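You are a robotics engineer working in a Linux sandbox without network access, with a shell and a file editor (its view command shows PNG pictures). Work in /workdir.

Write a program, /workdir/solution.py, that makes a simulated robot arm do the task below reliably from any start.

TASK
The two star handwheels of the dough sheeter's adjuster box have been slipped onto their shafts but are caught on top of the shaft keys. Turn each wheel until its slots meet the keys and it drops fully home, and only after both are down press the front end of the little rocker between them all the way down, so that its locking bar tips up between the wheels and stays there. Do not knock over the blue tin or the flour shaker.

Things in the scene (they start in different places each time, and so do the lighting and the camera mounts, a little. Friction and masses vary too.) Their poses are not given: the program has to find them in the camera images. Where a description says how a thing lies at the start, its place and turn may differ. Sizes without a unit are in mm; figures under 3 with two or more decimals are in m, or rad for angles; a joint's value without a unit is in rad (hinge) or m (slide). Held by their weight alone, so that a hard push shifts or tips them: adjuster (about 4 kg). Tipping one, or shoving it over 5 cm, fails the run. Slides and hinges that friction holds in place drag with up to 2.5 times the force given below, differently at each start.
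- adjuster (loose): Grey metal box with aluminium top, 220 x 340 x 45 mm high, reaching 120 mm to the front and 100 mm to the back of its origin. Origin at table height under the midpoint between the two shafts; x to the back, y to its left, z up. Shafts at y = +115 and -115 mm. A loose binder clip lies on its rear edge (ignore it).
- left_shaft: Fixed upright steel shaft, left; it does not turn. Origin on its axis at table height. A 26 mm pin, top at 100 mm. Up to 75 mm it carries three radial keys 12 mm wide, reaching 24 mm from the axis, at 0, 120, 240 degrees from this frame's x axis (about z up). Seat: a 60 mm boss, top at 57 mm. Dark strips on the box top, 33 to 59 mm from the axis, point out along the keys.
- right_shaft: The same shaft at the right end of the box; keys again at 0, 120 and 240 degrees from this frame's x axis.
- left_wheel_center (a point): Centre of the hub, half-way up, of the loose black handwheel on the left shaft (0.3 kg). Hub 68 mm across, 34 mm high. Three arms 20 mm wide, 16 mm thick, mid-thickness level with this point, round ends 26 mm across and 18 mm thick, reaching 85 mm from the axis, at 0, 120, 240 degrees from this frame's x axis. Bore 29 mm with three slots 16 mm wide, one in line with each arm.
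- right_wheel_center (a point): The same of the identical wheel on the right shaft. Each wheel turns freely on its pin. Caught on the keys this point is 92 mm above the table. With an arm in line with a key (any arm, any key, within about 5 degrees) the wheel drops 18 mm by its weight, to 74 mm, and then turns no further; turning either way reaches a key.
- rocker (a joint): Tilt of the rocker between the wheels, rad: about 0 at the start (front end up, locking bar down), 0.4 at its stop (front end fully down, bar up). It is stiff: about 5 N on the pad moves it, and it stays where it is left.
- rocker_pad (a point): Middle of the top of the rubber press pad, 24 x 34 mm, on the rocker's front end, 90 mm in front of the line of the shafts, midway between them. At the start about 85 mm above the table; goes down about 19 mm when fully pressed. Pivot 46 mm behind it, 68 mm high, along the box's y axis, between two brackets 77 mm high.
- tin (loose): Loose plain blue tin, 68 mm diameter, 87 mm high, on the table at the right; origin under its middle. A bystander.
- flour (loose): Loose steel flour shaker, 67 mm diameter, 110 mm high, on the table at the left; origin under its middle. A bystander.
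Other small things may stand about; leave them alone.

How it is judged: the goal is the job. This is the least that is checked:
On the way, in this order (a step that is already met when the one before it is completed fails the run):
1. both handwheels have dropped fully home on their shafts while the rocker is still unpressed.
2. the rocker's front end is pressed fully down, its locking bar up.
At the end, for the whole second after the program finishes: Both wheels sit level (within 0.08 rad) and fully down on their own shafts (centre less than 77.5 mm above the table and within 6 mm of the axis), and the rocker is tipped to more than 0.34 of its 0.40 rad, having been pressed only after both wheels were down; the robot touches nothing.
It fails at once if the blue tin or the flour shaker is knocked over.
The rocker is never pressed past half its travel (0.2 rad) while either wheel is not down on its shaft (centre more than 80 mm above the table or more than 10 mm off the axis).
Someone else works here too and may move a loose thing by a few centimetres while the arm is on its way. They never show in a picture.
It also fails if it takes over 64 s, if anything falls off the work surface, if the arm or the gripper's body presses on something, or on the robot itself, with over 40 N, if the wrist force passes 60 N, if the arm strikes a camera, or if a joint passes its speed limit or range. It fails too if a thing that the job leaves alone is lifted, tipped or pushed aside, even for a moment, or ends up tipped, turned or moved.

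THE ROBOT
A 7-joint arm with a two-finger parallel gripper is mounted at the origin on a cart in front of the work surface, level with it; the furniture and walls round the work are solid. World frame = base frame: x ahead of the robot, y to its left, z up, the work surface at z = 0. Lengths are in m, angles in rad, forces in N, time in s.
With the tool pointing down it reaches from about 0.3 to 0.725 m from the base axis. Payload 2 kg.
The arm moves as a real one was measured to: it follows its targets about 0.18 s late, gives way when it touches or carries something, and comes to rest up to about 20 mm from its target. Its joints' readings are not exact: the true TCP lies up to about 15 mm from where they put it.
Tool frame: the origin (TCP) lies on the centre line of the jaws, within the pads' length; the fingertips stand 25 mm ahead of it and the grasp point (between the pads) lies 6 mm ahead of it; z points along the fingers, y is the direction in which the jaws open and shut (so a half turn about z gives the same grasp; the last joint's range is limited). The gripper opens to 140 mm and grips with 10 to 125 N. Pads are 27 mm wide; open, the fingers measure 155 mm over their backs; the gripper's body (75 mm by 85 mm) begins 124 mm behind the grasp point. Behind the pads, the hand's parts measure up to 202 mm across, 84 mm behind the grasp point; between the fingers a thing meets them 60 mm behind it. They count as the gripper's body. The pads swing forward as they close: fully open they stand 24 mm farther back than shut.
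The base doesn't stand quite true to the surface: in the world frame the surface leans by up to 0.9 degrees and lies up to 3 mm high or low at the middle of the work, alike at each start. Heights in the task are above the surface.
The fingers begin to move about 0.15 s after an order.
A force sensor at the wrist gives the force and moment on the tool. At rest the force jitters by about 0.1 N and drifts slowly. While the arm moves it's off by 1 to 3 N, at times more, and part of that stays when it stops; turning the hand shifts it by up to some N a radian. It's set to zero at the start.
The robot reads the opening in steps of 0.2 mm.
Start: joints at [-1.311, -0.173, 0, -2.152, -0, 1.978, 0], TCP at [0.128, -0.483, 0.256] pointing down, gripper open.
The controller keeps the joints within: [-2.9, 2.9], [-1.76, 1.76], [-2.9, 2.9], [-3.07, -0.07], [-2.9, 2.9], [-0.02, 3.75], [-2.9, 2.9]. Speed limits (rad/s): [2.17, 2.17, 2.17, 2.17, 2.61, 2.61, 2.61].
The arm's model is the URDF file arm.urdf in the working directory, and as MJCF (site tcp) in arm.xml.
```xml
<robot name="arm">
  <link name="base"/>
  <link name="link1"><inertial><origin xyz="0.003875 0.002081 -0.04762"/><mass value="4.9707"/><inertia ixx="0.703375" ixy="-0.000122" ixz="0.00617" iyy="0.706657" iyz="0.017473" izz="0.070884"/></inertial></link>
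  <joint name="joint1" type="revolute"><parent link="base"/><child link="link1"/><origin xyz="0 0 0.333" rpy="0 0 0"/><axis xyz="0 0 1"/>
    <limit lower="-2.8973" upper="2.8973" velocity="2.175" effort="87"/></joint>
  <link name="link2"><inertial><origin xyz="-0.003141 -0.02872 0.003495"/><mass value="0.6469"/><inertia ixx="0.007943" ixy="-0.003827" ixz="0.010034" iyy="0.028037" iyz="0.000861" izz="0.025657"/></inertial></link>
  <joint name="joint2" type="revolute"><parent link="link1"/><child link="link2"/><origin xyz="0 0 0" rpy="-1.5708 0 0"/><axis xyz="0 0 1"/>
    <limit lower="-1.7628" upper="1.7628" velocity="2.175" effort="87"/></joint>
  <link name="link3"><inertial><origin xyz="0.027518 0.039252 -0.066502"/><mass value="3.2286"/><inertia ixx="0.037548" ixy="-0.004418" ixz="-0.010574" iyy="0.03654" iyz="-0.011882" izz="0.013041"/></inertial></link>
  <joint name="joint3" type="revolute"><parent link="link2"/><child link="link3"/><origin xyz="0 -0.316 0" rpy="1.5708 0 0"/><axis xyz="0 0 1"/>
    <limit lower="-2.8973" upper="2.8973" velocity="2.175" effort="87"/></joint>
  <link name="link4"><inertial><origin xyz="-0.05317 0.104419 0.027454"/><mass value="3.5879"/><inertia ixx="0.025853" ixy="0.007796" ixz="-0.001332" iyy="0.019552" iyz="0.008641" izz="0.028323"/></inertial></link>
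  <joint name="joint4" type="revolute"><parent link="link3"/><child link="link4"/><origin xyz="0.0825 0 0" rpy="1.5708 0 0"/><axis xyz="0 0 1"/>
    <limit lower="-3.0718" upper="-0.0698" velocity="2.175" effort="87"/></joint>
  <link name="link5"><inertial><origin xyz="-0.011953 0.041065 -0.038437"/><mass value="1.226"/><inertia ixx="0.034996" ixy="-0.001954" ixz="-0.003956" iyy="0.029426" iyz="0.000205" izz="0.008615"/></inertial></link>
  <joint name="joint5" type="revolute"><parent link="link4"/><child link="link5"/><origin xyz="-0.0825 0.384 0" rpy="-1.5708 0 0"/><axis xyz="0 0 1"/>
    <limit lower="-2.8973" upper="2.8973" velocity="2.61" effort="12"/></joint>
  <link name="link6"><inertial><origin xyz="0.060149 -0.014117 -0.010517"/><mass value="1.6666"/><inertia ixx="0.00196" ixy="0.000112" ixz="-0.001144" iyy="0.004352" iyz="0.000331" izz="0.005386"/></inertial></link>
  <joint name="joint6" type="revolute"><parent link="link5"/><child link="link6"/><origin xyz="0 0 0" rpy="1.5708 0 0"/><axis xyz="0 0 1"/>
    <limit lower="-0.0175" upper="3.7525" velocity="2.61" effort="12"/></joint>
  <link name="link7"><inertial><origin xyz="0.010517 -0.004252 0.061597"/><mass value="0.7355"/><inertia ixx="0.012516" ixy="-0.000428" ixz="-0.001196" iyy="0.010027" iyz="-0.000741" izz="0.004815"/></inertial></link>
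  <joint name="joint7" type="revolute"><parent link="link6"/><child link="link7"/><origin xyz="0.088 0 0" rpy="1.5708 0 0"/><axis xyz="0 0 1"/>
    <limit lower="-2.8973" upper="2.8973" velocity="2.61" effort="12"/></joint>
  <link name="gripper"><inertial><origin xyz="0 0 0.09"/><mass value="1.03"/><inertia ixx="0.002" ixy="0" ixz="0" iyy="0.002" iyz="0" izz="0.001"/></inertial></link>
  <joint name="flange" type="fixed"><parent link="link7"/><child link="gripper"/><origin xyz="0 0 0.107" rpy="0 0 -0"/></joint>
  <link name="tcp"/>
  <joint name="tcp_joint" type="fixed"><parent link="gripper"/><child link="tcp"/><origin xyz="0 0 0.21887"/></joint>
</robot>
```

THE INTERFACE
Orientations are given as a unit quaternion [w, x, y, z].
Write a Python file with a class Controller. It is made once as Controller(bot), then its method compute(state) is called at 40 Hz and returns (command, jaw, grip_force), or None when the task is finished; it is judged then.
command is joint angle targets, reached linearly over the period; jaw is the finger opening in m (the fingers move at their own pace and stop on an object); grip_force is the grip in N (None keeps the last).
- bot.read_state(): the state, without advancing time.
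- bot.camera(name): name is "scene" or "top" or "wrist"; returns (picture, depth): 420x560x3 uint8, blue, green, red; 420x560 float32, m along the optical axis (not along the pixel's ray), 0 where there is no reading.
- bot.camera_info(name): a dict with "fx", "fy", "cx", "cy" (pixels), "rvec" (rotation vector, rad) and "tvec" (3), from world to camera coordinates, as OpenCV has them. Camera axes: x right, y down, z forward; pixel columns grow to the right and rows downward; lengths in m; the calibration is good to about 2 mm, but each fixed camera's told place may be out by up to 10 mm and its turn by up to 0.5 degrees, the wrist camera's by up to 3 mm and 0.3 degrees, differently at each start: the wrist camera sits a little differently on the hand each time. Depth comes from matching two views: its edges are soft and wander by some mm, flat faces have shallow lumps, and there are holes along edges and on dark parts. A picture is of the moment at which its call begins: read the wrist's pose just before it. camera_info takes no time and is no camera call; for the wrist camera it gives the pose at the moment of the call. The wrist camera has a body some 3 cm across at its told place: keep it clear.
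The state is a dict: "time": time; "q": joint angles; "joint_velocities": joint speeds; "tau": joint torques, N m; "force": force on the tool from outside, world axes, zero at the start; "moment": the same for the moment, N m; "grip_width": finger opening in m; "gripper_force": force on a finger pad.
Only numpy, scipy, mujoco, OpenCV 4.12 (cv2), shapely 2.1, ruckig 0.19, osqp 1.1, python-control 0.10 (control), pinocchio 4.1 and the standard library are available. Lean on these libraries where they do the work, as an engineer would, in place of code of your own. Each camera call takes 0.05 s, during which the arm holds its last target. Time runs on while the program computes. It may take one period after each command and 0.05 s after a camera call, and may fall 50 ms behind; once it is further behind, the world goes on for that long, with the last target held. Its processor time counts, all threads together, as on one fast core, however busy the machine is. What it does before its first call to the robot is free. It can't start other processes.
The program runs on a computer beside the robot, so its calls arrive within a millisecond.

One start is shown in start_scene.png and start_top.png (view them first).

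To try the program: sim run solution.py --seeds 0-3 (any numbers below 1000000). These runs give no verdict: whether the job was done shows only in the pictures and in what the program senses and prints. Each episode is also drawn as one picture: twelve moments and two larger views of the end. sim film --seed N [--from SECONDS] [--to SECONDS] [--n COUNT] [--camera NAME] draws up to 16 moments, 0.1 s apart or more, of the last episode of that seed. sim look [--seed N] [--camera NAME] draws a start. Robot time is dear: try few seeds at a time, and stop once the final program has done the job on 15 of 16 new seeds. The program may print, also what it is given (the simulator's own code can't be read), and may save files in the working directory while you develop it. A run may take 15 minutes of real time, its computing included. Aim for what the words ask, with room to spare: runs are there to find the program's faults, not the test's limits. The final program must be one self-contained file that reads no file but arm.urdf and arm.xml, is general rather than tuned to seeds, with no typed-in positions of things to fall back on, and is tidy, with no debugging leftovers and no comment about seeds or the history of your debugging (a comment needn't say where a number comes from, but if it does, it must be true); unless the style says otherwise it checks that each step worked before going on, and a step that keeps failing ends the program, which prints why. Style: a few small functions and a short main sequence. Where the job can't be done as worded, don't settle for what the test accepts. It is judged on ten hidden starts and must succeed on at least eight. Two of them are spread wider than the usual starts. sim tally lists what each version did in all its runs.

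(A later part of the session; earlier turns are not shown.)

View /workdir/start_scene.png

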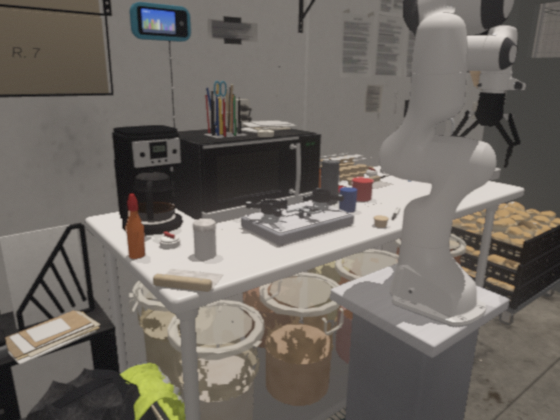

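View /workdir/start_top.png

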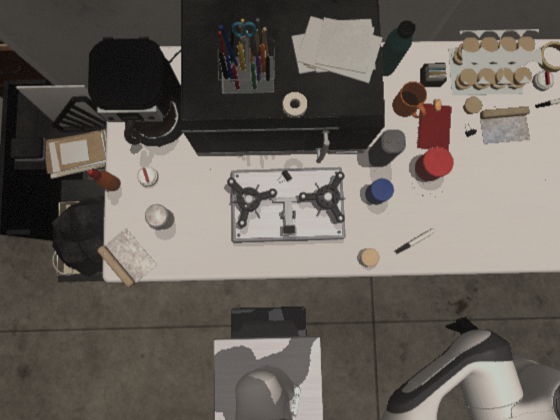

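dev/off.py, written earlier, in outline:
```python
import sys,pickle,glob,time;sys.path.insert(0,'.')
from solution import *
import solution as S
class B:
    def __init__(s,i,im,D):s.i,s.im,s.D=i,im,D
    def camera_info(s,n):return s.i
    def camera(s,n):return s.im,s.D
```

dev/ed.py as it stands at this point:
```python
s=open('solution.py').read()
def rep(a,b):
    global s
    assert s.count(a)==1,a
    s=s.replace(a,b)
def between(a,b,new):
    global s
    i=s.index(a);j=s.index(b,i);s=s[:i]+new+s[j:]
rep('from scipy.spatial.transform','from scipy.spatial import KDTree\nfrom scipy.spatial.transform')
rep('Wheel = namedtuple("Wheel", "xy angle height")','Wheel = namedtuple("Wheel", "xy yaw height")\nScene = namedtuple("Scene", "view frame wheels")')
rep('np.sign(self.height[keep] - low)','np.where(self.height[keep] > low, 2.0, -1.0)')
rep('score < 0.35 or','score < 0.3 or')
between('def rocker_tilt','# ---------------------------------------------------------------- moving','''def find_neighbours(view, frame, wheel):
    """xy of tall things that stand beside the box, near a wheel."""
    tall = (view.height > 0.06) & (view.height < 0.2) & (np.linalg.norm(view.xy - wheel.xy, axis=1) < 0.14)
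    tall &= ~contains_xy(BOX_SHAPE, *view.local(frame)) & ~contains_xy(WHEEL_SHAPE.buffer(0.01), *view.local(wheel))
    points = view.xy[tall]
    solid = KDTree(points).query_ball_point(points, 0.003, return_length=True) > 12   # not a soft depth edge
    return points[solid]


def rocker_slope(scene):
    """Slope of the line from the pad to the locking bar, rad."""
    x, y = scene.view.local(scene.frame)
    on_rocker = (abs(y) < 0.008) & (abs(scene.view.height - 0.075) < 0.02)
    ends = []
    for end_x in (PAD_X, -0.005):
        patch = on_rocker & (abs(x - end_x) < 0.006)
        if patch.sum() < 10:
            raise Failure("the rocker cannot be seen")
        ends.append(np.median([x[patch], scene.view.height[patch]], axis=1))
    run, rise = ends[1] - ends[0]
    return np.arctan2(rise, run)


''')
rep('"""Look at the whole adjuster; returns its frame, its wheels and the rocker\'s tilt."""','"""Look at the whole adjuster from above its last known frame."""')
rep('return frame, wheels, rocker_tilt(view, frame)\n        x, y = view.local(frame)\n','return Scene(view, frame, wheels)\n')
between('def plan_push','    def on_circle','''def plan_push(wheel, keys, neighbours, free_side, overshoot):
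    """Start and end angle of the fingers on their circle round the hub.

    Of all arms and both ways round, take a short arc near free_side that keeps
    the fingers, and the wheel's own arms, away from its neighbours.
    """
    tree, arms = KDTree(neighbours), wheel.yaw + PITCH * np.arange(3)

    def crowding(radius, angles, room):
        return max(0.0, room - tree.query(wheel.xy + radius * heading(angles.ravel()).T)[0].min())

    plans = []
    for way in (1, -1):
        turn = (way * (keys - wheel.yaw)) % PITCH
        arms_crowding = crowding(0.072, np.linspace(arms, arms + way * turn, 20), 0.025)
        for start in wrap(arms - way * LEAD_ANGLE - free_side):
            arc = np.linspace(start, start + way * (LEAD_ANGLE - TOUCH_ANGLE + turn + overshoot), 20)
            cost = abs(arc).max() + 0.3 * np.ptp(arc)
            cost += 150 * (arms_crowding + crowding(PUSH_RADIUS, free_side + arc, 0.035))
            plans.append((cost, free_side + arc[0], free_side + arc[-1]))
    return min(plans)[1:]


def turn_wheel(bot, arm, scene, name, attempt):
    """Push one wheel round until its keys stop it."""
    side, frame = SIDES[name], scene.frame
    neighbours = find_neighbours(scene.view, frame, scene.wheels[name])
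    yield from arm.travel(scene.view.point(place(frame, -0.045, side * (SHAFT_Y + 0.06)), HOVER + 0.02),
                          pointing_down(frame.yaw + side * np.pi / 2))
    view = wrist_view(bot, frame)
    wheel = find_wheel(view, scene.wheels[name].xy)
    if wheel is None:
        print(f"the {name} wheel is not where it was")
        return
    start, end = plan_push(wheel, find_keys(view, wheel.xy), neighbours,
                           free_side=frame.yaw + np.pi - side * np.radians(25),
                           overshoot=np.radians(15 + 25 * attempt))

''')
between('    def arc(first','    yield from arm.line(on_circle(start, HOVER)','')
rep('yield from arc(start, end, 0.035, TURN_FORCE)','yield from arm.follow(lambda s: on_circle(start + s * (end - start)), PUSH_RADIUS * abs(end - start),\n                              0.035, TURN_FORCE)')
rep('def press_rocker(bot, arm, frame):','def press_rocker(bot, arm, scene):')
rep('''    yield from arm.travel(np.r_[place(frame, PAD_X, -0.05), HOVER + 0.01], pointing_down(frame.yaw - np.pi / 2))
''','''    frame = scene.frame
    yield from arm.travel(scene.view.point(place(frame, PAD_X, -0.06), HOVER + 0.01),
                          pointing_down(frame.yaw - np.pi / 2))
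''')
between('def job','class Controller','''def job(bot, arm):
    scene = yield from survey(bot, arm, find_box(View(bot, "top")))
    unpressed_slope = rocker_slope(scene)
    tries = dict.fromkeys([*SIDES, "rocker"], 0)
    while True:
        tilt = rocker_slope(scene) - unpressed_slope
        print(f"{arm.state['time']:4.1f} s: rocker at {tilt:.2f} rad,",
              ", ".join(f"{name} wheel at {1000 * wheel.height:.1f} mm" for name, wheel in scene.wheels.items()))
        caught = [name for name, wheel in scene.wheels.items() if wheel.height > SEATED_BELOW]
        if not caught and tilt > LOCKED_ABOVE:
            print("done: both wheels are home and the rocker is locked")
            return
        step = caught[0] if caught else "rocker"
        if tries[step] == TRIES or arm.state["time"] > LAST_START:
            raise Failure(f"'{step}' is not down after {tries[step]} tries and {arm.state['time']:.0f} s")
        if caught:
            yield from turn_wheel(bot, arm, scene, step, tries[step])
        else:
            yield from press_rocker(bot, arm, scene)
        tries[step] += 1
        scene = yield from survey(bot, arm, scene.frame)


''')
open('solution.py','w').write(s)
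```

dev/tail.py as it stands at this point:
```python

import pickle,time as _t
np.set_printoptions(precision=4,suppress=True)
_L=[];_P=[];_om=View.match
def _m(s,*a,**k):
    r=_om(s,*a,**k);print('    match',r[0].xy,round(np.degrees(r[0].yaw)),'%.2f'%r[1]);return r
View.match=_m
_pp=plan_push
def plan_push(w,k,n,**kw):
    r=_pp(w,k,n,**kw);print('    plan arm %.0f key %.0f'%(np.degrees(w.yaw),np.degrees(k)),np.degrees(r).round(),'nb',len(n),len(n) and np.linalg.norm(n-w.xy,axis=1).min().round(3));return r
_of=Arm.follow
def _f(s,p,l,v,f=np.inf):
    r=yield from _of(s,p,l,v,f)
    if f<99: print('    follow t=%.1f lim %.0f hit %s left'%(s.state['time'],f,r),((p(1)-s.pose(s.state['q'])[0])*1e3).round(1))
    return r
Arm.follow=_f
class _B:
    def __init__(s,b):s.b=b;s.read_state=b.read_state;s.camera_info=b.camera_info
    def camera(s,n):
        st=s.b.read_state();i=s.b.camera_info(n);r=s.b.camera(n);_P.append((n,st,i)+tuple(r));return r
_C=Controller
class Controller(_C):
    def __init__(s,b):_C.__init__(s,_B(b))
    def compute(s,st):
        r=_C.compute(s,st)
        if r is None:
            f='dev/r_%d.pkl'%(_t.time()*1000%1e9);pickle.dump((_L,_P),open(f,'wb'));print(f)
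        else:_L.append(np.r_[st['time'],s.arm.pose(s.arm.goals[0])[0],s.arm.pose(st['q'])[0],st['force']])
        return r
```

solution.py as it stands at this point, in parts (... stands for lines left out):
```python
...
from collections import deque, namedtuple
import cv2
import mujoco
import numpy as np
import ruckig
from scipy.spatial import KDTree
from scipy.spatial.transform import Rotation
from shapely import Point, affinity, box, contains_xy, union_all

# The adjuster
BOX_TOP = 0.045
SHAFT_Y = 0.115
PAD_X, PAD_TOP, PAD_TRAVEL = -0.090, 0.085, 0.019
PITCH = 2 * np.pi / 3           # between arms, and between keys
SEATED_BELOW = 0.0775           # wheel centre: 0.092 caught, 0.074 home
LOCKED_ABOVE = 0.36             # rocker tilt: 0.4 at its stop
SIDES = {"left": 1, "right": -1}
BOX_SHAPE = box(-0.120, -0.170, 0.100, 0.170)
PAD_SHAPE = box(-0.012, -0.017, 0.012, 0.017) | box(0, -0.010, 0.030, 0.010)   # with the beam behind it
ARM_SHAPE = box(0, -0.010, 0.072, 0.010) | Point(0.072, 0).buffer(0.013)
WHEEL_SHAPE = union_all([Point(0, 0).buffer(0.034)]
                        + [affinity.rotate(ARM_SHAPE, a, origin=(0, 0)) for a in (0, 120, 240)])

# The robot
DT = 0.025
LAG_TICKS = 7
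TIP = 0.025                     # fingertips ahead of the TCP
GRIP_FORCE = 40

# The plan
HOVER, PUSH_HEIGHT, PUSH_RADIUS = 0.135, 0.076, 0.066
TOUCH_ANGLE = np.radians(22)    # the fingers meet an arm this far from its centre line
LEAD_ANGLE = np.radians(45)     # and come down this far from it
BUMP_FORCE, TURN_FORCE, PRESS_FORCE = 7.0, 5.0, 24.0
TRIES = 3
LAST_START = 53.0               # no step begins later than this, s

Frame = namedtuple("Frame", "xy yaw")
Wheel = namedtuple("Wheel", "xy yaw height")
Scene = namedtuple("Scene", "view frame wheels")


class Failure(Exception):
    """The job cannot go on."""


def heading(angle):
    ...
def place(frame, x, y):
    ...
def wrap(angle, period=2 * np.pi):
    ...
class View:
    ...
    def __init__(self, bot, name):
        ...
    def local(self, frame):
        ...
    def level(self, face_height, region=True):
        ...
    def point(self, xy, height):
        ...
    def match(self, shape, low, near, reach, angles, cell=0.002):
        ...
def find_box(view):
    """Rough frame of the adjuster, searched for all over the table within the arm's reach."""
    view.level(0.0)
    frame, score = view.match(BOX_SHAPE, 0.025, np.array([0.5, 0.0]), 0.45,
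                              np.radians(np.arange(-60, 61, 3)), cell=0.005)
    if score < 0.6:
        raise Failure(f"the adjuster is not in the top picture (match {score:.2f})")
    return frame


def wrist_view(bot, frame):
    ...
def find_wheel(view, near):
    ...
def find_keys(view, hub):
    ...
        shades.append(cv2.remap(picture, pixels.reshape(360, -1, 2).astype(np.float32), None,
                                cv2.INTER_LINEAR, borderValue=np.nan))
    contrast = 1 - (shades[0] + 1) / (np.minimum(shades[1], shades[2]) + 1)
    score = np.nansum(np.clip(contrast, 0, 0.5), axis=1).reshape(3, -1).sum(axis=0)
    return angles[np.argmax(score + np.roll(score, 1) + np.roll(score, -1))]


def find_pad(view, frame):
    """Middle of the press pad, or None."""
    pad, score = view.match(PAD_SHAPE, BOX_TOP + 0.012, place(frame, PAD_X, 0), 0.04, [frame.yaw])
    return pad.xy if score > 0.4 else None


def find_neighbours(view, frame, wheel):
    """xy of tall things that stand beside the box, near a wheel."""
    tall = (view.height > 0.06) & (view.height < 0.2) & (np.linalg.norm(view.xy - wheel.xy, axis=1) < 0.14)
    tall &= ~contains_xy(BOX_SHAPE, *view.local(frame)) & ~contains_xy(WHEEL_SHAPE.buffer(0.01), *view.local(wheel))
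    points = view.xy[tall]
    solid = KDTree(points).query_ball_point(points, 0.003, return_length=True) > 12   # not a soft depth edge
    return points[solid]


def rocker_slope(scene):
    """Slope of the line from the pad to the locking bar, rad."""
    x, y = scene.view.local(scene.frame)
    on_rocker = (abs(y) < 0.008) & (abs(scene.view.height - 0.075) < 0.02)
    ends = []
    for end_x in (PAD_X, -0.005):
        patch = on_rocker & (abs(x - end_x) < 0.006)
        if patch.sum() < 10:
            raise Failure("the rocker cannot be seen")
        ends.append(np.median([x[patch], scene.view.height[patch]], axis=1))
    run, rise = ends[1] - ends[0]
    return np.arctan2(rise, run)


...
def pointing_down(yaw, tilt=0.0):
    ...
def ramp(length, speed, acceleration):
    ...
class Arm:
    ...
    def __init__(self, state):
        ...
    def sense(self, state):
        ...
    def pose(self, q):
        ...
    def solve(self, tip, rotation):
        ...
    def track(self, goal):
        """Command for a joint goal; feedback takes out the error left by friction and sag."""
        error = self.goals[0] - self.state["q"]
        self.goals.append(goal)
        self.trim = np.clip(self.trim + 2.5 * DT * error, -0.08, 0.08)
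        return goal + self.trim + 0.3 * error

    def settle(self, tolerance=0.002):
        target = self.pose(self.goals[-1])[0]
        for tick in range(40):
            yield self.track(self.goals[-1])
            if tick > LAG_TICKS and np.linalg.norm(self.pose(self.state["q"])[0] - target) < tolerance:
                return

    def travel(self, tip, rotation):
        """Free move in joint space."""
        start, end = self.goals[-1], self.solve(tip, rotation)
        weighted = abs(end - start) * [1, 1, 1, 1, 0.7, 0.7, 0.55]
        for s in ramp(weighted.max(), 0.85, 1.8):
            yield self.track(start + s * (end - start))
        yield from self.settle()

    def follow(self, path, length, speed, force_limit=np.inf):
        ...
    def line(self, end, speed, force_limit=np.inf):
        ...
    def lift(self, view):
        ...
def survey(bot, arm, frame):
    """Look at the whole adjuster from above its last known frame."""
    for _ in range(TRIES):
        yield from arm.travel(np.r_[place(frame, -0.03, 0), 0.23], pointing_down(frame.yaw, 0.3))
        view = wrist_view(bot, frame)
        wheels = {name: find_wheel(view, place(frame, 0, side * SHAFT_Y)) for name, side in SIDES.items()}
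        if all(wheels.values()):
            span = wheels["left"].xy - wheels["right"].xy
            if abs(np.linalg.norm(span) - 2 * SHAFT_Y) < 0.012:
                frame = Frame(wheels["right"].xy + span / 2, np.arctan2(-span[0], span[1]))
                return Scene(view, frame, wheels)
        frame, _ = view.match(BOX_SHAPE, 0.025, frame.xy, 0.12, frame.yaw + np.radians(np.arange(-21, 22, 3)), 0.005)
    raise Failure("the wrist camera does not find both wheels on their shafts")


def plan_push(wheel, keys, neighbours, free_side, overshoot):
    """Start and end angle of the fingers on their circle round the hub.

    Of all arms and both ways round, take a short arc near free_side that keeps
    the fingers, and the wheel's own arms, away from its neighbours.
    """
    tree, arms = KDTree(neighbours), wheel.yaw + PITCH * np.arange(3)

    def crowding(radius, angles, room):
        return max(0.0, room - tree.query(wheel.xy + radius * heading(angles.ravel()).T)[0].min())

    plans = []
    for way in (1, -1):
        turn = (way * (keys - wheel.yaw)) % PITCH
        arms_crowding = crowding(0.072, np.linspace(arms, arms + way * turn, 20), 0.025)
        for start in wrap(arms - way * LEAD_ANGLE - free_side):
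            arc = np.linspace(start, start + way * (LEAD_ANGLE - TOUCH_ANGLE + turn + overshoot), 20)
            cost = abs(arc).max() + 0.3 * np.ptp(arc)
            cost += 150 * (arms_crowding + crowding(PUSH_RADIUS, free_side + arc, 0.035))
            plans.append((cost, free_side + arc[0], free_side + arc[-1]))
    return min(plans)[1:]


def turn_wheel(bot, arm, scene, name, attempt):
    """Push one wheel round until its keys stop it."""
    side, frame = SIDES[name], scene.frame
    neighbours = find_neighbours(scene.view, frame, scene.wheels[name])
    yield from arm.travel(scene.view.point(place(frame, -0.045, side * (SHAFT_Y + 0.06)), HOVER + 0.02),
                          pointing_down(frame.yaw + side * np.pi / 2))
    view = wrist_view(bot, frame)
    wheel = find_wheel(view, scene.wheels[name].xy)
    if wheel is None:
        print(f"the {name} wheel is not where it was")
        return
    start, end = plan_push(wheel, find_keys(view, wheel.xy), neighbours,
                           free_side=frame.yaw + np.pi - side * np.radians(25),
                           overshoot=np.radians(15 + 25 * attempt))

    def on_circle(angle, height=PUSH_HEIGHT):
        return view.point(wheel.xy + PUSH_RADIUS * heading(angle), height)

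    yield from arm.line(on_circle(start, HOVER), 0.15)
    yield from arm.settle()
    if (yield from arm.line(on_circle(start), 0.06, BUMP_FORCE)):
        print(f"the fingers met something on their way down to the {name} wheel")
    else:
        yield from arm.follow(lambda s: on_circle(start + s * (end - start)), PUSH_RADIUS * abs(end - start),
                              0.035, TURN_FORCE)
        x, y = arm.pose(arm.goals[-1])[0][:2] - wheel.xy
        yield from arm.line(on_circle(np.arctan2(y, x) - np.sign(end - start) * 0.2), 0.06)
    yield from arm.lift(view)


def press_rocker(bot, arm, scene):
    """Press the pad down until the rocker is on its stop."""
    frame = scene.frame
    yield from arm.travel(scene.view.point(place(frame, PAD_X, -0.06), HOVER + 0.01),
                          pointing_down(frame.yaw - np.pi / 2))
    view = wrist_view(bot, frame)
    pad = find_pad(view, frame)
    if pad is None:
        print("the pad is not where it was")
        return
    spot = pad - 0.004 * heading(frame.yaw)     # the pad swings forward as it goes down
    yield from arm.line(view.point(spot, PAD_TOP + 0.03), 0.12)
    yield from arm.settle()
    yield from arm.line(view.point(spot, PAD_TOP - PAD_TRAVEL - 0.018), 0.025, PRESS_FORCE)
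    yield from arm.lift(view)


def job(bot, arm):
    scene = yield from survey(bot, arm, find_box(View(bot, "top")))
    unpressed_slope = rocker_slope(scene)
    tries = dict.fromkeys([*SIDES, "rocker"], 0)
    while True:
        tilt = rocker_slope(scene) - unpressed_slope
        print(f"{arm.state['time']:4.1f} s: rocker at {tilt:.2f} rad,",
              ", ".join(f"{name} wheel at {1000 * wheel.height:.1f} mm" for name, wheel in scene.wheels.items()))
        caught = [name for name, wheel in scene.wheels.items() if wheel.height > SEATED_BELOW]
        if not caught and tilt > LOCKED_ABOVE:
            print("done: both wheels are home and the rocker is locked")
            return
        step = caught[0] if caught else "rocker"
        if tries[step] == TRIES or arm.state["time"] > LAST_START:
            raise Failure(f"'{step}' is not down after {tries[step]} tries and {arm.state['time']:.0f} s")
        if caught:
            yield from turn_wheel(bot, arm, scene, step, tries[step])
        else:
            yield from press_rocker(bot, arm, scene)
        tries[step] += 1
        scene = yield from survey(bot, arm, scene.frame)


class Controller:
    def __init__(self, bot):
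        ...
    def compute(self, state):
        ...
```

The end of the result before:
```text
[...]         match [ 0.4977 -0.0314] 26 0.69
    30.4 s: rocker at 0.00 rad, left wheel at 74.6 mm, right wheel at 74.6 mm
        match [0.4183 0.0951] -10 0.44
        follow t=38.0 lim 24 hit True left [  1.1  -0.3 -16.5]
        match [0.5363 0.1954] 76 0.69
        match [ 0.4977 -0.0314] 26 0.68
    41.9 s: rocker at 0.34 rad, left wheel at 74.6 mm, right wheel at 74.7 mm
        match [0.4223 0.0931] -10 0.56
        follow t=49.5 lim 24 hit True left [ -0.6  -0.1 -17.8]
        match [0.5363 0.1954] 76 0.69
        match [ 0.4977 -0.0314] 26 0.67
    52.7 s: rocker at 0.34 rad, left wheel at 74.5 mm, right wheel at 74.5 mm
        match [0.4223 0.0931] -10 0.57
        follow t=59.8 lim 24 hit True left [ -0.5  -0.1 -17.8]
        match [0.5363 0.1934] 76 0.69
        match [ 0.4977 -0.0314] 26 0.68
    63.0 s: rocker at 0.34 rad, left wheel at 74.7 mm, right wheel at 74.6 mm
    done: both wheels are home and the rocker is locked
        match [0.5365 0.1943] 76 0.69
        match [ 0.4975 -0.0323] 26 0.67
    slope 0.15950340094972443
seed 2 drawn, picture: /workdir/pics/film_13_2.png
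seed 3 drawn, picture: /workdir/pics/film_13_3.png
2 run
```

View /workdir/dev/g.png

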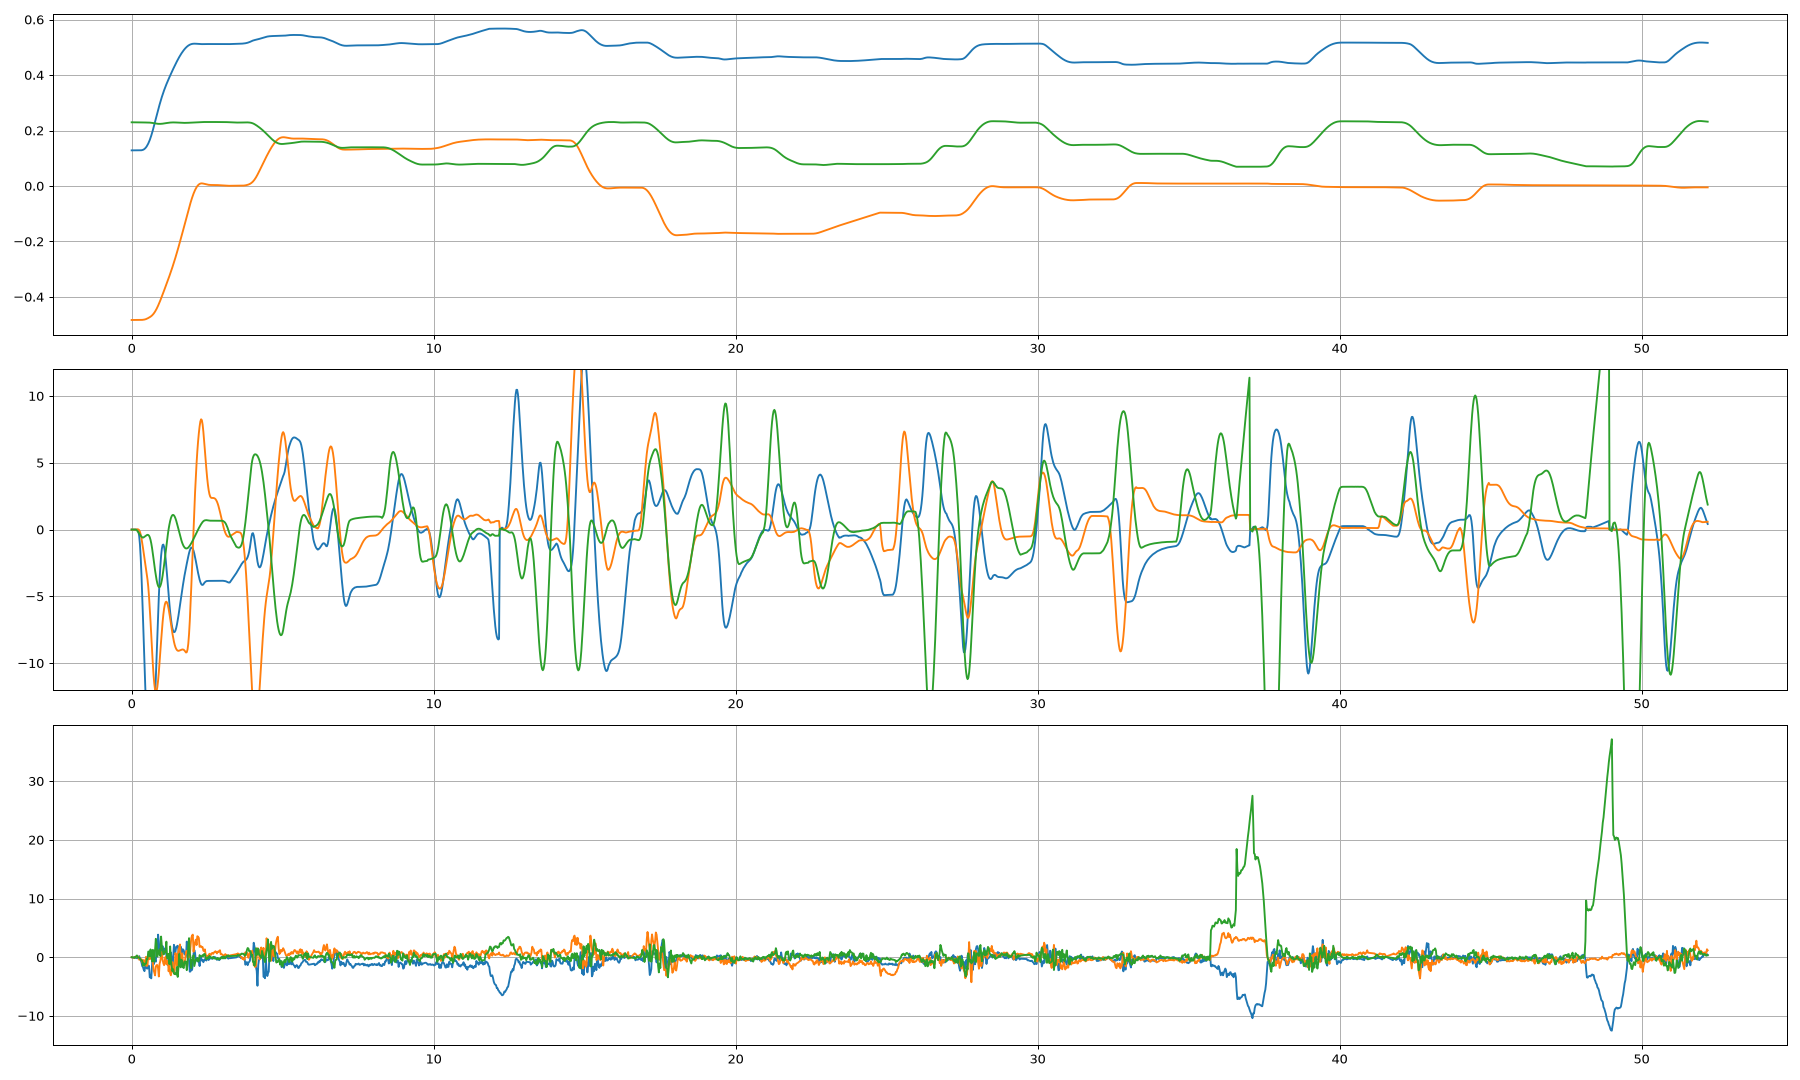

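```bash
cd /workdir; cat > dev/ed3.py <<'E'
exec(open('dev/ed.py').read().split("rep('from scipy")[0])
rep('PAD_SHAPE = box(-0.012, -0.017, 0.012, 0.017) | box(0, -0.010, 0.030, 0.010)   # with the beam behind it','PAD_SHAPE = box(-0.012, -0.017, 0.012, 0.017)')
rep('LOCKED_ABOVE = 0.36             # rocker tilt: 0.4 at its stop','STOP_TILT, LOCKED_ABOVE = 0.40, 0.375\nSLOPE_AT_STOP = 0.16            # of the line from pad to bar, as measured with the wrist camera')
rep('"view frame wheels"','"view frame wheels tilt"')
between('def find_pad','def find_neighbours','''def find_pad(view, frame, tilt):
    """Middle of the press pad, or None."""
    top = PAD_TOP - PAD_TRAVEL * tilt / STOP_TILT
    pad, score = view.match(PAD_SHAPE, top - 0.005, place(frame, PAD_X, 0), 0.035, [frame.yaw])
    return pad.xy if score > 0.35 else None


''')
between('def rocker_slope','    ends = []','''def rocker_tilt(view, frame):
    """The rocker's joint angle, from the slope of the line from its pad to its locking bar."""
    x, y = view.local(frame)
    on_rocker = (abs(y) < 0.008) & (abs(view.height - 0.075) < 0.02)
''')
rep('scene.view.height[patch]','view.height[patch]')
rep('return np.arctan2(rise, run)','return STOP_TILT + np.arctan2(rise, run) - SLOPE_AT_STOP')
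rep('Scene(view, frame, wheels)','Scene(view, frame, wheels, rocker_tilt(view, frame))')
rep('find_pad(view, frame)\n','find_pad(view, frame, scene.tilt)\n')
rep('    unpressed_slope = rocker_slope(scene)\n','')
rep('        tilt = rocker_slope(scene) - unpressed_slope\n','')
rep('{tilt:.2f}','{scene.tilt:.2f}')
rep('and tilt > LOCKED','and scene.tilt > LOCKED')
rep('def settle(self, tolerance=0.002):','def settle(self, tolerance=0.003):')
rep('''(end - start))
        yield from self.settle()''','''(end - start))
        yield from self.settle(0.012)''')
rep('LAST_START = 53.0','LAST_START = 51.0')
open('solution.py','w').write(s)
E
python dev/ed3.py
cat > dev/off4.py <<'E'
import sys;sys.path.insert(0,'dev')
from off import *
for f in sorted(glob.glob('dev/r_*.pkl')):
    View.match=om
    log,pics=pickle.load(open(f,'rb'));fr=find_box(View(B(*pics[0][2:]),''))
    for j in range(5,len(pics)):
        v=wrist_view(B(*pics[j][2:]),fr);View.match=om
        if abs(pics[j][1]['q'][6])<1.2:
            W=[find_wheel(v,place(fr,0,sd*.115)) for sd in (1,-1)]
            sp=W[0].xy-W[1].xy;fr=Frame(W[1].xy+sp/2,np.arctan2(-sp[0],sp[1]));t=rocker_tilt(v,fr)
        else:
            View.match=m;p=find_pad(v,fr,t);print(round(t,3),p is not None and (p-place(fr,PAD_X,0))*1e3)
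for side in (1,-1):
  ex=[]
  for a in range(0,120,3):
    for d in range(10,111,5):
        r=plan_push(Wheel(np.zeros(2),np.radians(a),0),np.radians(a+d),np.zeros((0,2)),np.pi-side*np.radians(25),np.radians(15));ex+=list(np.degrees(r))
  print(side,min(ex),max(ex))
E
python dev/off4.py
```

```text
   [score 0.64 12ms]0.037 [-4. -2.]
   [score 0.67 13ms]0.039 [-6. -4.]
   [score 0.60 11ms]0.399 [-6. -4.]
   [score 0.64 13ms]0.014 [-6. -4.]
   [score 0.58 9ms]0.398 [-8. -6.]
1 51.00000000000001 261.00000000000006
-1 99.0 309.0
```

```bash
cd /workdir; sed -i 's/side \* np.radians(25)/side * np.radians(15)/; s/pad - 0.004 \* heading/pad - 0.002 * heading/' solution.py; cat solution.py dev/tail.py > dev/dbg.py; sim run dev/dbg.py --seeds 10-15 | tee dev/out.txt
```

```text
seed 10: ran (37.5 s, 0.82 s of it while the program computed)
  peaks (forces smoothed over 0.04 s; joint_speed as a share of its limit): {'wrist_N': 27.22, 'joint_speed': 0.63}
  printed:
        match [ 0.535 -0.035] -9 0.90
        match [0.555  0.0646] 18 0.49
        match [ 0.521  -0.1606] 74 0.52
     2.4 s: rocker at 0.03 rad, left wheel at 92.1 mm, right wheel at 92.3 mm
        match [0.559  0.0706] 18 0.58
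        plan arm 18 key 82 [ 93. 195.] nb 0 0
        follow t=8.1 lim 7 hit False left [0.3 0.1 3.1]
        follow t=11.4 lim 5 hit True left [  2.9 -12.3   0.3]
        match [0.5552 0.0637] 88 0.67
        match [ 0.5208 -0.1617] 74 0.50
    15.1 s: rocker at 0.02 rad, left wheel at 74.2 mm, right wheel at 92.2 mm
        match [ 0.5188 -0.1657] 74 0.60
        plan arm 74 key 22 [239. 149.] nb 817 0.124
        follow t=19.7 lim 7 hit False left [ 0.3 -0.   2.4]
        follow t=23.1 lim 5 hit False left [3.9 3.2 0. ]
        match [0.5553 0.0627] 86 0.66
        match [ 0.5227 -0.1607] 16 0.68
    26.8 s: rocker at 0.02 rad, left wheel at 74.3 mm, right wheel at 74.3 mm
        match [ 0.4459 -0.036 ] -8 0.65
        follow t=32.8 lim 24 hit True left [  1.7  -1.  -20.4]
        match [0.5556 0.0628] 86 0.66
        match [ 0.5224 -0.1608] 16 0.64
    36.0 s: rocker at 0.40 rad, left wheel at 74.3 mm, right wheel at 74.4 mm
    done: both wheels are home and the rocker is locked
    dev/r_220819722.pkl
seed 11: ran (35.82 s, 0.94 s of it while the program computed)
  peaks (forces smoothed over 0.04 s; joint_speed as a share of its limit): {'wrist_N': 28.59, 'joint_speed': 0.63}
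  printed:
        match [ 0.475 -0.165] -6 0.88
        match [ 0.503  -0.0606] 116 0.57
        match [ 0.475  -0.2874] 62 0.53
     1.9 s: rocker at -0.01 rad, left wheel at 92.6 mm, right wheel at 92.7 mm
        match [ 0.501  -0.0566] 118 0.60
        plan arm 118 key 84 [163.  91.] nb 0 0
        follow t=7.4 lim 7 hit False left [0.7 0.7 2.9]
        follow t=10.2 lim 5 hit False left [ 2.8 -0.9  0.6]
        match [ 0.5051 -0.0599] 78 0.68
        match [ 0.4749 -0.2881] 62 0.54
    13.7 s: rocker at 0.01 rad, left wheel at 74.6 mm, right wheel at 92.4 mm
        match [ 0.4729 -0.2941] 62 0.60
        plan arm 62 key 24 [227. 151.] nb 0 0
        follow t=18.4 lim 7 hit False left [0.8 0.2 3. ]
        follow t=21.4 lim 5 hit False left [ 2.9  3.4 -0.1]
        match [ 0.5051 -0.06  ] 78 0.69
        match [ 0.4769 -0.288 ] 18 0.65
    25.1 s: rocker at 0.01 rad, left wheel at 74.5 mm, right wheel at 74.7 mm
        match [ 0.3977 -0.169 ] -7 0.65
        follow t=31.1 lim 24 hit True left [  2.3  -0.1 -22.4]
        match [ 0.5051 -0.0599] 78 0.68
        match [ 0.4749 -0.2881] 18 0.67
    34.3 s: rocker at 0.40 rad, left wheel at 74.4 mm, right wheel at 74.7 mm
    done: both wheels are home and the rocker is locked
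    dev/r_220822935.pkl
seed 12: ran (37.22 s, 0.72 s of it while the program computed)
  peaks (forces smoothed over 0.04 s; joint_speed as a share of its limit): {'wrist_N': 27.98, 'joint_speed': 0.63}
  printed:
        match [ 0.54  -0.045] 6 0.88
        match [0.534  0.0534] 52 0.56
        match [ 0.55   -0.1734] 102 0.56
     2.3 s: rocker at 0.01 rad, left wheel at 92.4 mm, right wheel at 92.2 mm
        match [0.538  0.0574] 52 0.63
        plan arm 52 key 96 [127. 209.] nb 0 0
        follow t=6.9 lim 7 hit False left [0.2 0.8 2.6]
        follow t=9.7 lim 5 hit True left [  7.5 -12.1   0.8]
        match [0.5359 0.0527] 100 0.69
        match [ 0.5501 -0.1727] 102 0.57
    13.3 s: rocker at 0.01 rad, left wheel at 74.3 mm, right wheel at 92.3 mm
        match [ 0.5521 -0.1767] 102 0.60
        plan arm 102 key 34 [177. 267.] nb 25 0.114
        follow t=19.1 lim 7 hit False left [0.3 0.1 2.3]
        follow t=22.5 lim 5 hit False left [4.3 1.4 0.1]
        match [0.5358 0.0528] 100 0.68
        match [ 0.5502 -0.1748] 40 0.64
    26.2 s: rocker at 0.01 rad, left wheel at 74.3 mm, right wheel at 74.5 mm
        match [ 0.4512 -0.0687] 4 0.66
        follow t=32.5 lim 24 hit True left [  2.    0.4 -16.3]
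        match [0.5357 0.0518] 100 0.68
        match [ 0.5503 -0.1758] 40 0.65
    35.7 s: rocker at 0.41 rad, left wheel at 74.7 mm, right wheel at 74.4 mm
    done: both wheels are home and the rocker is locked
    dev/r_220824195.pkl
seed 13: ran (35.71 s, 0.83 s of it while the program computed)
  peaks (forces smoothed over 0.04 s; joint_speed as a share of its limit): {'wrist_N': 28.2, 'joint_speed': 0.63}
  printed:
        match [0.57 0.09] -3 0.89
        match [0.57   0.1968] 58 0.62
        match [ 0.56   -0.0308] 116 0.64
     2.8 s: rocker at 0.04 rad, left wheel at 92.1 mm, right wheel at 92.1 mm
        match [0.57   0.1948] 58 0.67
        plan arm 58 key 89 [133. 202.] nb 3202 0.102
        follow t=7.5 lim 7 hit False left [0.3 0.1 2.6]
        follow t=9.8 lim 5 hit True left [  4.7 -12.9   0.3]
        match [0.5721 0.1959] 92 0.70
        match [ 0.5599 -0.0319] 116 0.64
    13.6 s: rocker at 0.05 rad, left wheel at 74.4 mm, right wheel at 92.3 mm
        match [ 0.5619 -0.0399] 116 0.64
        plan arm 116 key 27 [191. 260.] nb 0 0
        follow t=18.3 lim 7 hit False left [ 0.4 -0.5  2.7]
        follow t=21.0 lim 5 hit False left [ 6.7 -0.9  0.6]
        match [0.5721 0.1948] 92 0.71
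        match [ 0.5579 -0.0328] 30 0.68
    24.5 s: rocker at 0.04 rad, left wheel at 74.7 mm, right wheel at 74.3 mm
        match [0.4752 0.0806] -4 0.71
        follow t=31.0 lim 24 hit True left [  1.7  -0.8 -17.2]
        match [0.5722 0.1958] 92 0.70
        match [ 0.5598 -0.0318] 30 0.68
    34.2 s: rocker at 0.40 rad, left wheel at 74.4 mm, right wheel at 74.4 mm
    done: both wheels are home and the rocker is locked
    dev/r_220820351.pkl
seed 14: ran (35.47 s, 0.99 s of it while the program computed)
  peaks (forces smoothed over 0.04 s; joint_speed as a share of its limit): {'wrist_N': 28.29, 'joint_speed': 0.63}
  printed:
        match [ 0.555 -0.02 ] 9 0.87
        match [0.543  0.0776] 58 0.60
        match [ 0.571  -0.1496] 68 0.57
     2.3 s: rocker at -0.00 rad, left wheel at 92.4 mm, right wheel at 92.3 mm
        match [0.543  0.0796] 58 0.63
        plan arm 58 key 98 [133. 211.] nb 0 0
        follow t=6.8 lim 7 hit False left [0.3 0.7 3. ]
        follow t=9.6 lim 5 hit True left [ 7.3 -9.9  0.7]
        match [0.5449 0.0761] 102 0.70
        match [ 0.5731 -0.1501] 68 0.58
    13.2 s: rocker at 0.00 rad, left wheel at 74.5 mm, right wheel at 92.4 mm
        match [ 0.5731 -0.1561] 68 0.63
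        plan arm 68 key 37 [233. 164.] nb 325 0.104
        follow t=18.0 lim 7 hit False left [0.5 0.4 2.6]
        follow t=20.7 lim 5 hit False left [ 2.4  5.4 -0.3]
        match [0.5448 0.0751] 102 0.70
        match [ 0.5732 -0.1511] 32 0.70
    24.4 s: rocker at 0.00 rad, left wheel at 74.3 mm, right wheel at 74.6 mm
        match [ 0.4697 -0.0532] 7 0.68
        follow t=30.7 lim 24 hit True left [  2.2   0.6 -19.3]
        match [0.5447 0.0761] 102 0.71
        match [ 0.5733 -0.1501] 32 0.70
    33.9 s: rocker at 0.40 rad, left wheel at 74.6 mm, right wheel at 74.6 mm
    done: both wheels are home and the rocker is locked
    dev/r_220863857.pkl
seed 15: ran (36.55 s, 0.88 s of it while the program computed)
  peaks (forces smoothed over 0.04 s; joint_speed as a share of its limit): {'wrist_N': 28.05, 'joint_speed': 0.63}
  printed:
        match [ 0.53 -0.04] -6 0.90
        match [0.546  0.0604] 54 0.63
        match [ 0.524  -0.1684] 96 0.58
     2.4 s: rocker at 0.05 rad, left wheel at 92.8 mm, right wheel at 92.8 mm
        match [0.55   0.0664] 54 0.65
        plan arm 54 key 87 [129. 200.] nb 0 0
        follow t=7.0 lim 7 hit False left [0.2 0.3 3.1]
        follow t=9.4 lim 5 hit True left [  4.2 -14.4   0.3]
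        match [0.548  0.0585] 90 0.71
        match [ 0.524  -0.1685] 96 0.58
    13.1 s: rocker at 0.05 rad, left wheel at 74.7 mm, right wheel at 92.7 mm
        match [ 0.52   -0.1705] 96 0.59
        plan arm 96 key 25 [171. 258.] nb 0 0
        follow t=18.8 lim 7 hit False left [0.3 0.1 2.4]
        follow t=22.1 lim 5 hit False left [3.6 0.6 0.1]
        match [0.5481 0.0594] 90 0.70
        match [ 0.5239 -0.1694] 30 0.68
    25.7 s: rocker at 0.05 rad, left wheel at 74.7 mm, right wheel at 74.9 mm
        match [ 0.4425 -0.0435] -6 0.60
        follow t=31.9 lim 24 hit True left [  1.4  -0.6 -20.1]
        match [0.5481 0.0594] 90 0.72
        match [ 0.5239 -0.1694] 30 0.68
    35.0 s: rocker at 0.40 rad, left wheel at 74.7 mm, right wheel at 74.8 mm
    done: both wheels are home and the rocker is locked
    dev/r_220868851.pkl
seed 10 drawn, picture: /workdir/pics/film_19_10.png
seed 11 drawn, picture: /workdir/pics/film_19_11.png
seed 12 drawn, picture: /workdir/pics/film_19_12.png
seed 13 drawn, picture: /workdir/pics/film_19_13.png
seed 14 drawn, picture: /workdir/pics/film_19_14.png
seed 15 drawn, picture: /workdir/pics/film_19_15.png
6 run
```

```bash
cd /workdir; cat > dev/off5.py <<'E'
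import sys;sys.path.insert(0,'dev')
from off import *
View.match=om
import matplotlib.pyplot as plt
log,pics=pickle.load(open('dev/r_220863857.pkl','rb'));top=View(B(*pics[0][2:]),'');fr=find_box(top)
fig,a=plt.subplots(1,3,figsize=(21,8))
v=wrist_view(B(*pics[4][2:]),fr);p,R=Arm(pics[4][1]).pose(pics[4][1]['q']);L=(np.c_[v.xy,v.z]-p)@R
k=(L[:,2]<0)&(abs(L[:,0])<.05)&(abs(L[:,1])<.1);a[0].plot(L[k,1],-L[k,2],'.',ms=1)
for ax,w in ((a[1],v),(a[2],top)):
    k=(w.height>.06)&(w.height<.4)&(abs(w.xy[:,0]-.6)<.2)&(abs(w.xy[:,1]+.1)<.35);ax.scatter(*w.xy[k].T,c=w.height[k],s=4,cmap='turbo',vmin=.05,vmax=.35)
for x in a:x.set_aspect(1);x.grid()
plt.tight_layout();plt.savefig('dev/g.png',dpi=85)
E
python dev/off5.py
```

View /workdir/dev/g.png

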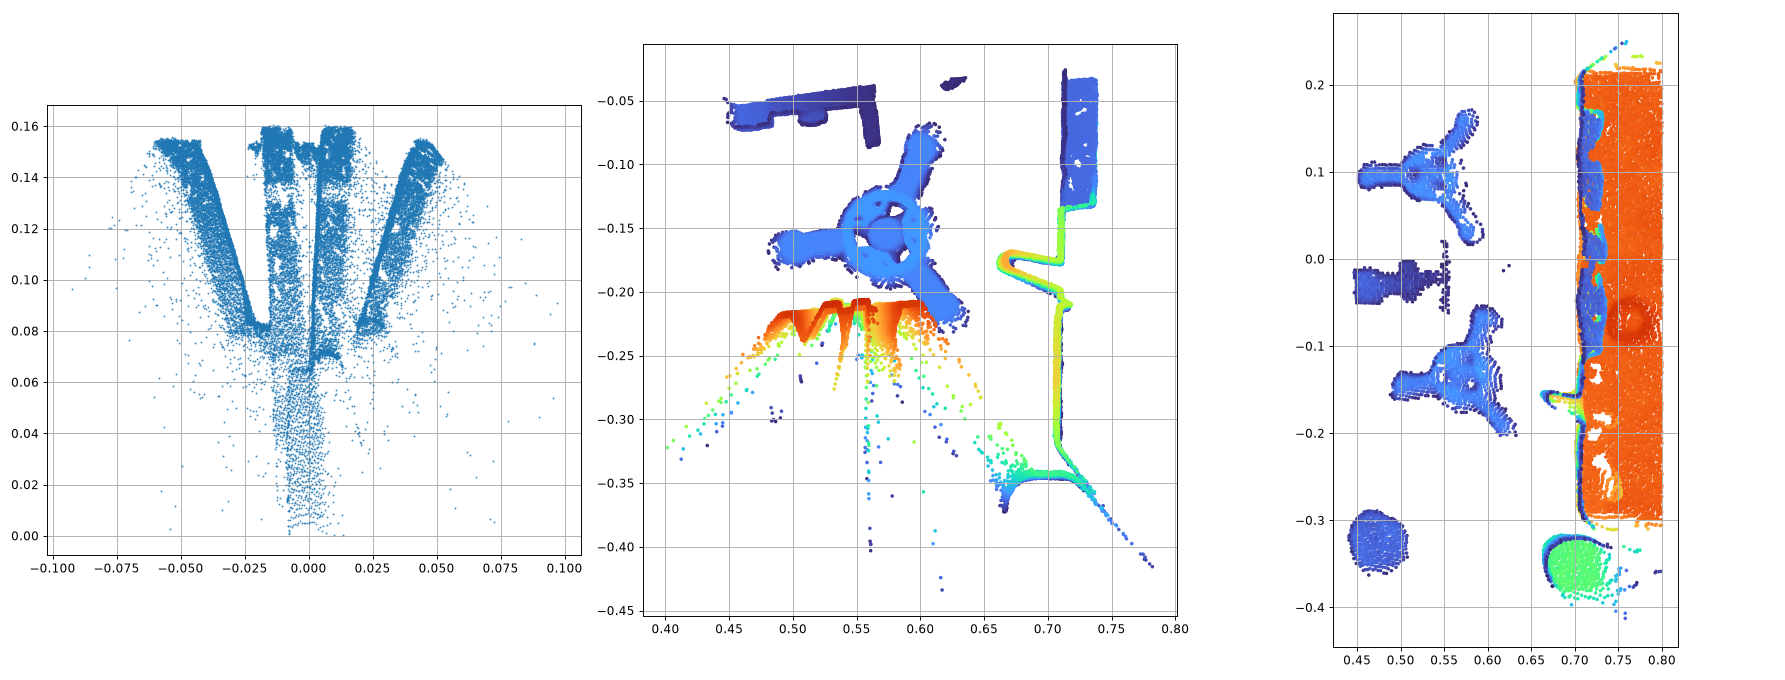

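```bash
cd /workdir; cat > dev/ed4.py <<'E'
exec(open('dev/ed.py').read().split("rep('from scipy")[0])
rep('    view.level(0.0)\n','')
rep('"""xy of tall things that stand beside the box, near a wheel."""','"""Search tree of the xy of things that stand beside the box, near a wheel and up to its level."""')
rep('    return points[solid]\n','''    return KDTree(points[solid])


def find_furniture(view):
    """Search tree of the xy of things tall enough to meet the wide part of the hand."""
    return KDTree(view.xy[(view.height > 0.14) & (view.height < 0.45)])
''')
between('def plan_push','def turn_wheel','''def plan_push(wheel, keys, neighbours, furniture, free_side, overshoot):
    """Start and end angle of the fingers on their circle round the hub.

    Of all arms and both ways round, take a short arc near free_side that keeps the fingers
    and the wheel's own arms away from its neighbours, and the hand away from the furniture.
    """
    def crowding(things, radius, angles, room):
        return max(0.0, room - things.query(wheel.xy + radius * heading(angles.ravel()).T)[0].min())

    arms, plans = wheel.yaw + PITCH * np.arange(3), []
    for way in (1, -1):
        turn = (way * (keys - wheel.yaw)) % PITCH
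        for start in free_side + wrap(arms - way * LEAD_ANGLE - free_side):
            arc = np.linspace(start, start + way * (LEAD_ANGLE - TOUCH_ANGLE + turn + overshoot), 20)
            shortfall = (crowding(neighbours, ARM_END, np.linspace(arms, arms + way * turn, 20), 0.025)
                         + crowding(neighbours, PUSH_RADIUS, arc, 0.035)
                         + crowding(furniture, PUSH_RADIUS, arc, 0.090))
            plans.append((abs(arc - free_side).max() + 0.3 * np.ptp(arc) + 150 * shortfall, arc[0], arc[-1]))
    return min(plans)[1:]


''')
rep('ARM_SHAPE = box(0, -0.010, 0.072, 0.010) | Point(0.072, 0).buffer(0.013)','ARM_SHAPE = box(0, -0.010, ARM_END, 0.010) | Point(ARM_END, 0).buffer(0.013)')
rep('PITCH = 2','ARM_END = 0.072                 # from the axis to the middle of an arm\'s round end\nPITCH = 2')
rep('def turn_wheel(bot, arm, scene, name, attempt)','def turn_wheel(bot, arm, scene, furniture, name, attempt)')
rep('wheel.xy), neighbours,\n','wheel.xy), neighbours, furniture,\n')
rep('turn_wheel(bot, arm, scene, step,','turn_wheel(bot, arm, scene, furniture, step,')
rep('    scene = yield from survey(bot, arm, find_box(View(bot, "top")))\n','''    top = View(bot, "top").level(0.0)
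    furniture = find_furniture(top)
    scene = yield from survey(bot, arm, find_box(top))
''')
open('solution.py','w').write(s)
E
python dev/ed4.py
python - <<'E'
s=open('/workdir/dev/tail.py').read()
s=s.replace("def plan_push(w,k,n,**kw)","def plan_push(w,k,n,fu,**kw)").replace("_pp(w,k,n,**kw)","_pp(w,k,n,fu,**kw)").replace("len(n),len(n) and np.linalg.norm(n-w.xy,axis=1).min().round(3)","n.n,round(n.query(w.xy)[0],3),'furn',round(fu.query(w.xy)[0],3)")
open('/workdir/dev/tail.py','w').write(s)
E
cat > dev/fault.py <<'E'
_fb=find_box
def find_box(v):
    f=_fb(v);return Frame(f.xy+[-.03,.04],f.yaw+.1)
_tw=turn_wheel
def turn_wheel(b,a,sc,fu,n,k):
    d=np.array([.025,-.025])
    return _tw(b,a,Scene(sc.view,Frame(sc.frame.xy+d,sc.frame.yaw),{m:w._replace(xy=w.xy+d) for m,w in sc.wheels.items()},sc.tilt),fu,n,k)
_n=[0,0];_pp2=plan_push
def plan_push(w,k,*a,**kw):
    s,e=_pp2(w,k,*a,**kw);_n[0]+=1
    return (s,e-np.sign(e-s)*np.radians(30)) if _n[0]==1 and _P[0][2]['tvec'][0]<9 and FAULT=='key' else (s,e)
_pr=press_rocker
def press_rocker(b,a,sc):
    global PAD_TRAVEL
    _n[1]+=1;PAD_TRAVEL=-.008 if _n[1]==1 and FAULT=='press' else .019
    yield from _pr(b,a,sc._replace(frame=Frame(sc.frame.xy+[.02,.02],sc.frame.yaw)))
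E
for f in key:14 press:2; do (cat solution.py dev/tail.py dev/fault.py; echo "FAULT='${f%:*}'") > dev/dbg.py; sim run dev/dbg.py --seeds ${f#*:}; done
```

```text
seed 14: ran (47.63 s, 1.2 s of it while the program computed)
  peaks (forces smoothed over 0.04 s; joint_speed as a share of its limit): {'wrist_N': 27.66, 'joint_speed': 0.63}
  printed:
        match [ 0.555 -0.02 ] 9 0.87
        match [0.5418 0.0772] 58 0.58
        match [ 0.5722 -0.1492] 68 0.56
     2.5 s: rocker at -0.00 rad, left wheel at 92.4 mm, right wheel at 92.3 mm
        match [0.5448 0.0802] 58 0.61
        plan arm 58 key 98 [133. 211.] nb 452 0.026 furn 0.159
        follow t=7.2 lim 7 hit False left [0.1 0.6 2.8]
        follow t=9.2 lim 5 hit False left [0.9 1.8 0.1]
        match [0.5437 0.074 ] 82 0.67
        match [ 0.5723 -0.15  ] 68 0.58
    12.8 s: rocker at 0.00 rad, left wheel at 92.6 mm, right wheel at 92.3 mm
        match [0.5427 0.077 ] 82 0.58
        plan arm 82 key 98 [157. 236.] nb 681 0.027 furn 0.161
        follow t=18.2 lim 7 hit False left [ 0.3 -0.2  2.3]
        follow t=20.1 lim 5 hit True left [ 27.2 -33.2   1.4]
        match [0.5434 0.0741] 102 0.70
        match [ 0.5726 -0.1501] 68 0.58
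    23.7 s: rocker at -0.00 rad, left wheel at 74.5 mm, right wheel at 92.4 mm
        match [ 0.5736 -0.1551] 68 0.64
        plan arm 68 key 37 [233. 164.] nb 3761 0.126 furn 0.088
        follow t=29.5 lim 7 hit False left [0.3 0.5 2.3]
        follow t=32.1 lim 5 hit True left [ 2.5  6.4 -0.3]
        match [0.5451 0.076 ] 102 0.70
        match [ 0.5729 -0.15  ] 32 0.69
    35.9 s: rocker at 0.00 rad, left wheel at 74.3 mm, right wheel at 74.7 mm
        match [ 0.4697 -0.052 ] 7 0.68
        follow t=42.9 lim 24 hit True left [  1.1   0.7 -19.1]
        match [0.545  0.0751] 102 0.71
        match [ 0.573  -0.1511] 32 0.69
    46.1 s: rocker at 0.40 rad, left wheel at 74.4 mm, right wheel at 74.6 mm
    done: both wheels are home and the rocker is locked
    dev/r_220986256.pkl
seed 14 drawn, picture: /workdir/pics/film_20_14.png
1 run
seed 2: ran (45.18 s, 1.08 s of it while the program computed)
  peaks (forces smoothed over 0.04 s; joint_speed as a share of its limit): {'wrist_N': 28.77, 'joint_speed': 0.64}
  printed:
        match [ 0.545 -0.005] -12 0.89
        match [0.5696 0.1013] 106 0.51
        match [ 0.5204 -0.1233] 52 0.53
     2.5 s: rocker at 0.02 rad, left wheel at 92.3 mm, right wheel at 92.5 mm
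        match [0.5666 0.1023] 106 0.62
        plan arm 106 key 78 [271. 205.] nb 744 0.043 furn 0.146
        follow t=7.9 lim 7 hit False left [0.3 0.2 2.6]
        follow t=10.2 lim 5 hit True left [-4.8  9.5 -0.4]
        match [0.5696 0.0993] 74 0.67
        match [ 0.5204 -0.1233] 52 0.52
    14.1 s: rocker at 0.01 rad, left wheel at 74.5 mm, right wheel at 92.4 mm
        match [ 0.5154 -0.1303] 52 0.61
        plan arm 52 key 19 [217. 146.] nb 0 inf furn 0.157
        follow t=19.6 lim 7 hit False left [ 0.2 -0.3  2.3]
        follow t=22.3 lim 5 hit False left [ 4.8  2.1 -0.4]
        match [0.5698 0.1003] 74 0.65
        match [ 0.5202 -0.1243] 12 0.65
    26.0 s: rocker at 0.02 rad, left wheel at 74.4 mm, right wheel at 74.8 mm
        match [0.4531 0.0034] -12 0.66
        follow t=31.3 lim 24 hit False left [ 2.3 -0.8 -1.1]
        match [0.5698 0.1003] 74 0.67
        match [ 0.5202 -0.1243] 12 0.63
    34.4 s: rocker at 0.27 rad, left wheel at 74.4 mm, right wheel at 74.5 mm
        match [0.4491 0.0034] -12 0.59
        follow t=40.5 lim 24 hit True left [ -0.2  -0.4 -20.1]
        match [0.5698 0.1003] 72 0.66
        match [ 0.5202 -0.1243] 12 0.67
    43.6 s: rocker at 0.40 rad, left wheel at 74.6 mm, right wheel at 74.6 mm
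    done: both wheels are home and the rocker is locked
    dev/r_221040341.pkl
seed 2 drawn, picture: /workdir/pics/film_21_2.png
1 run
```

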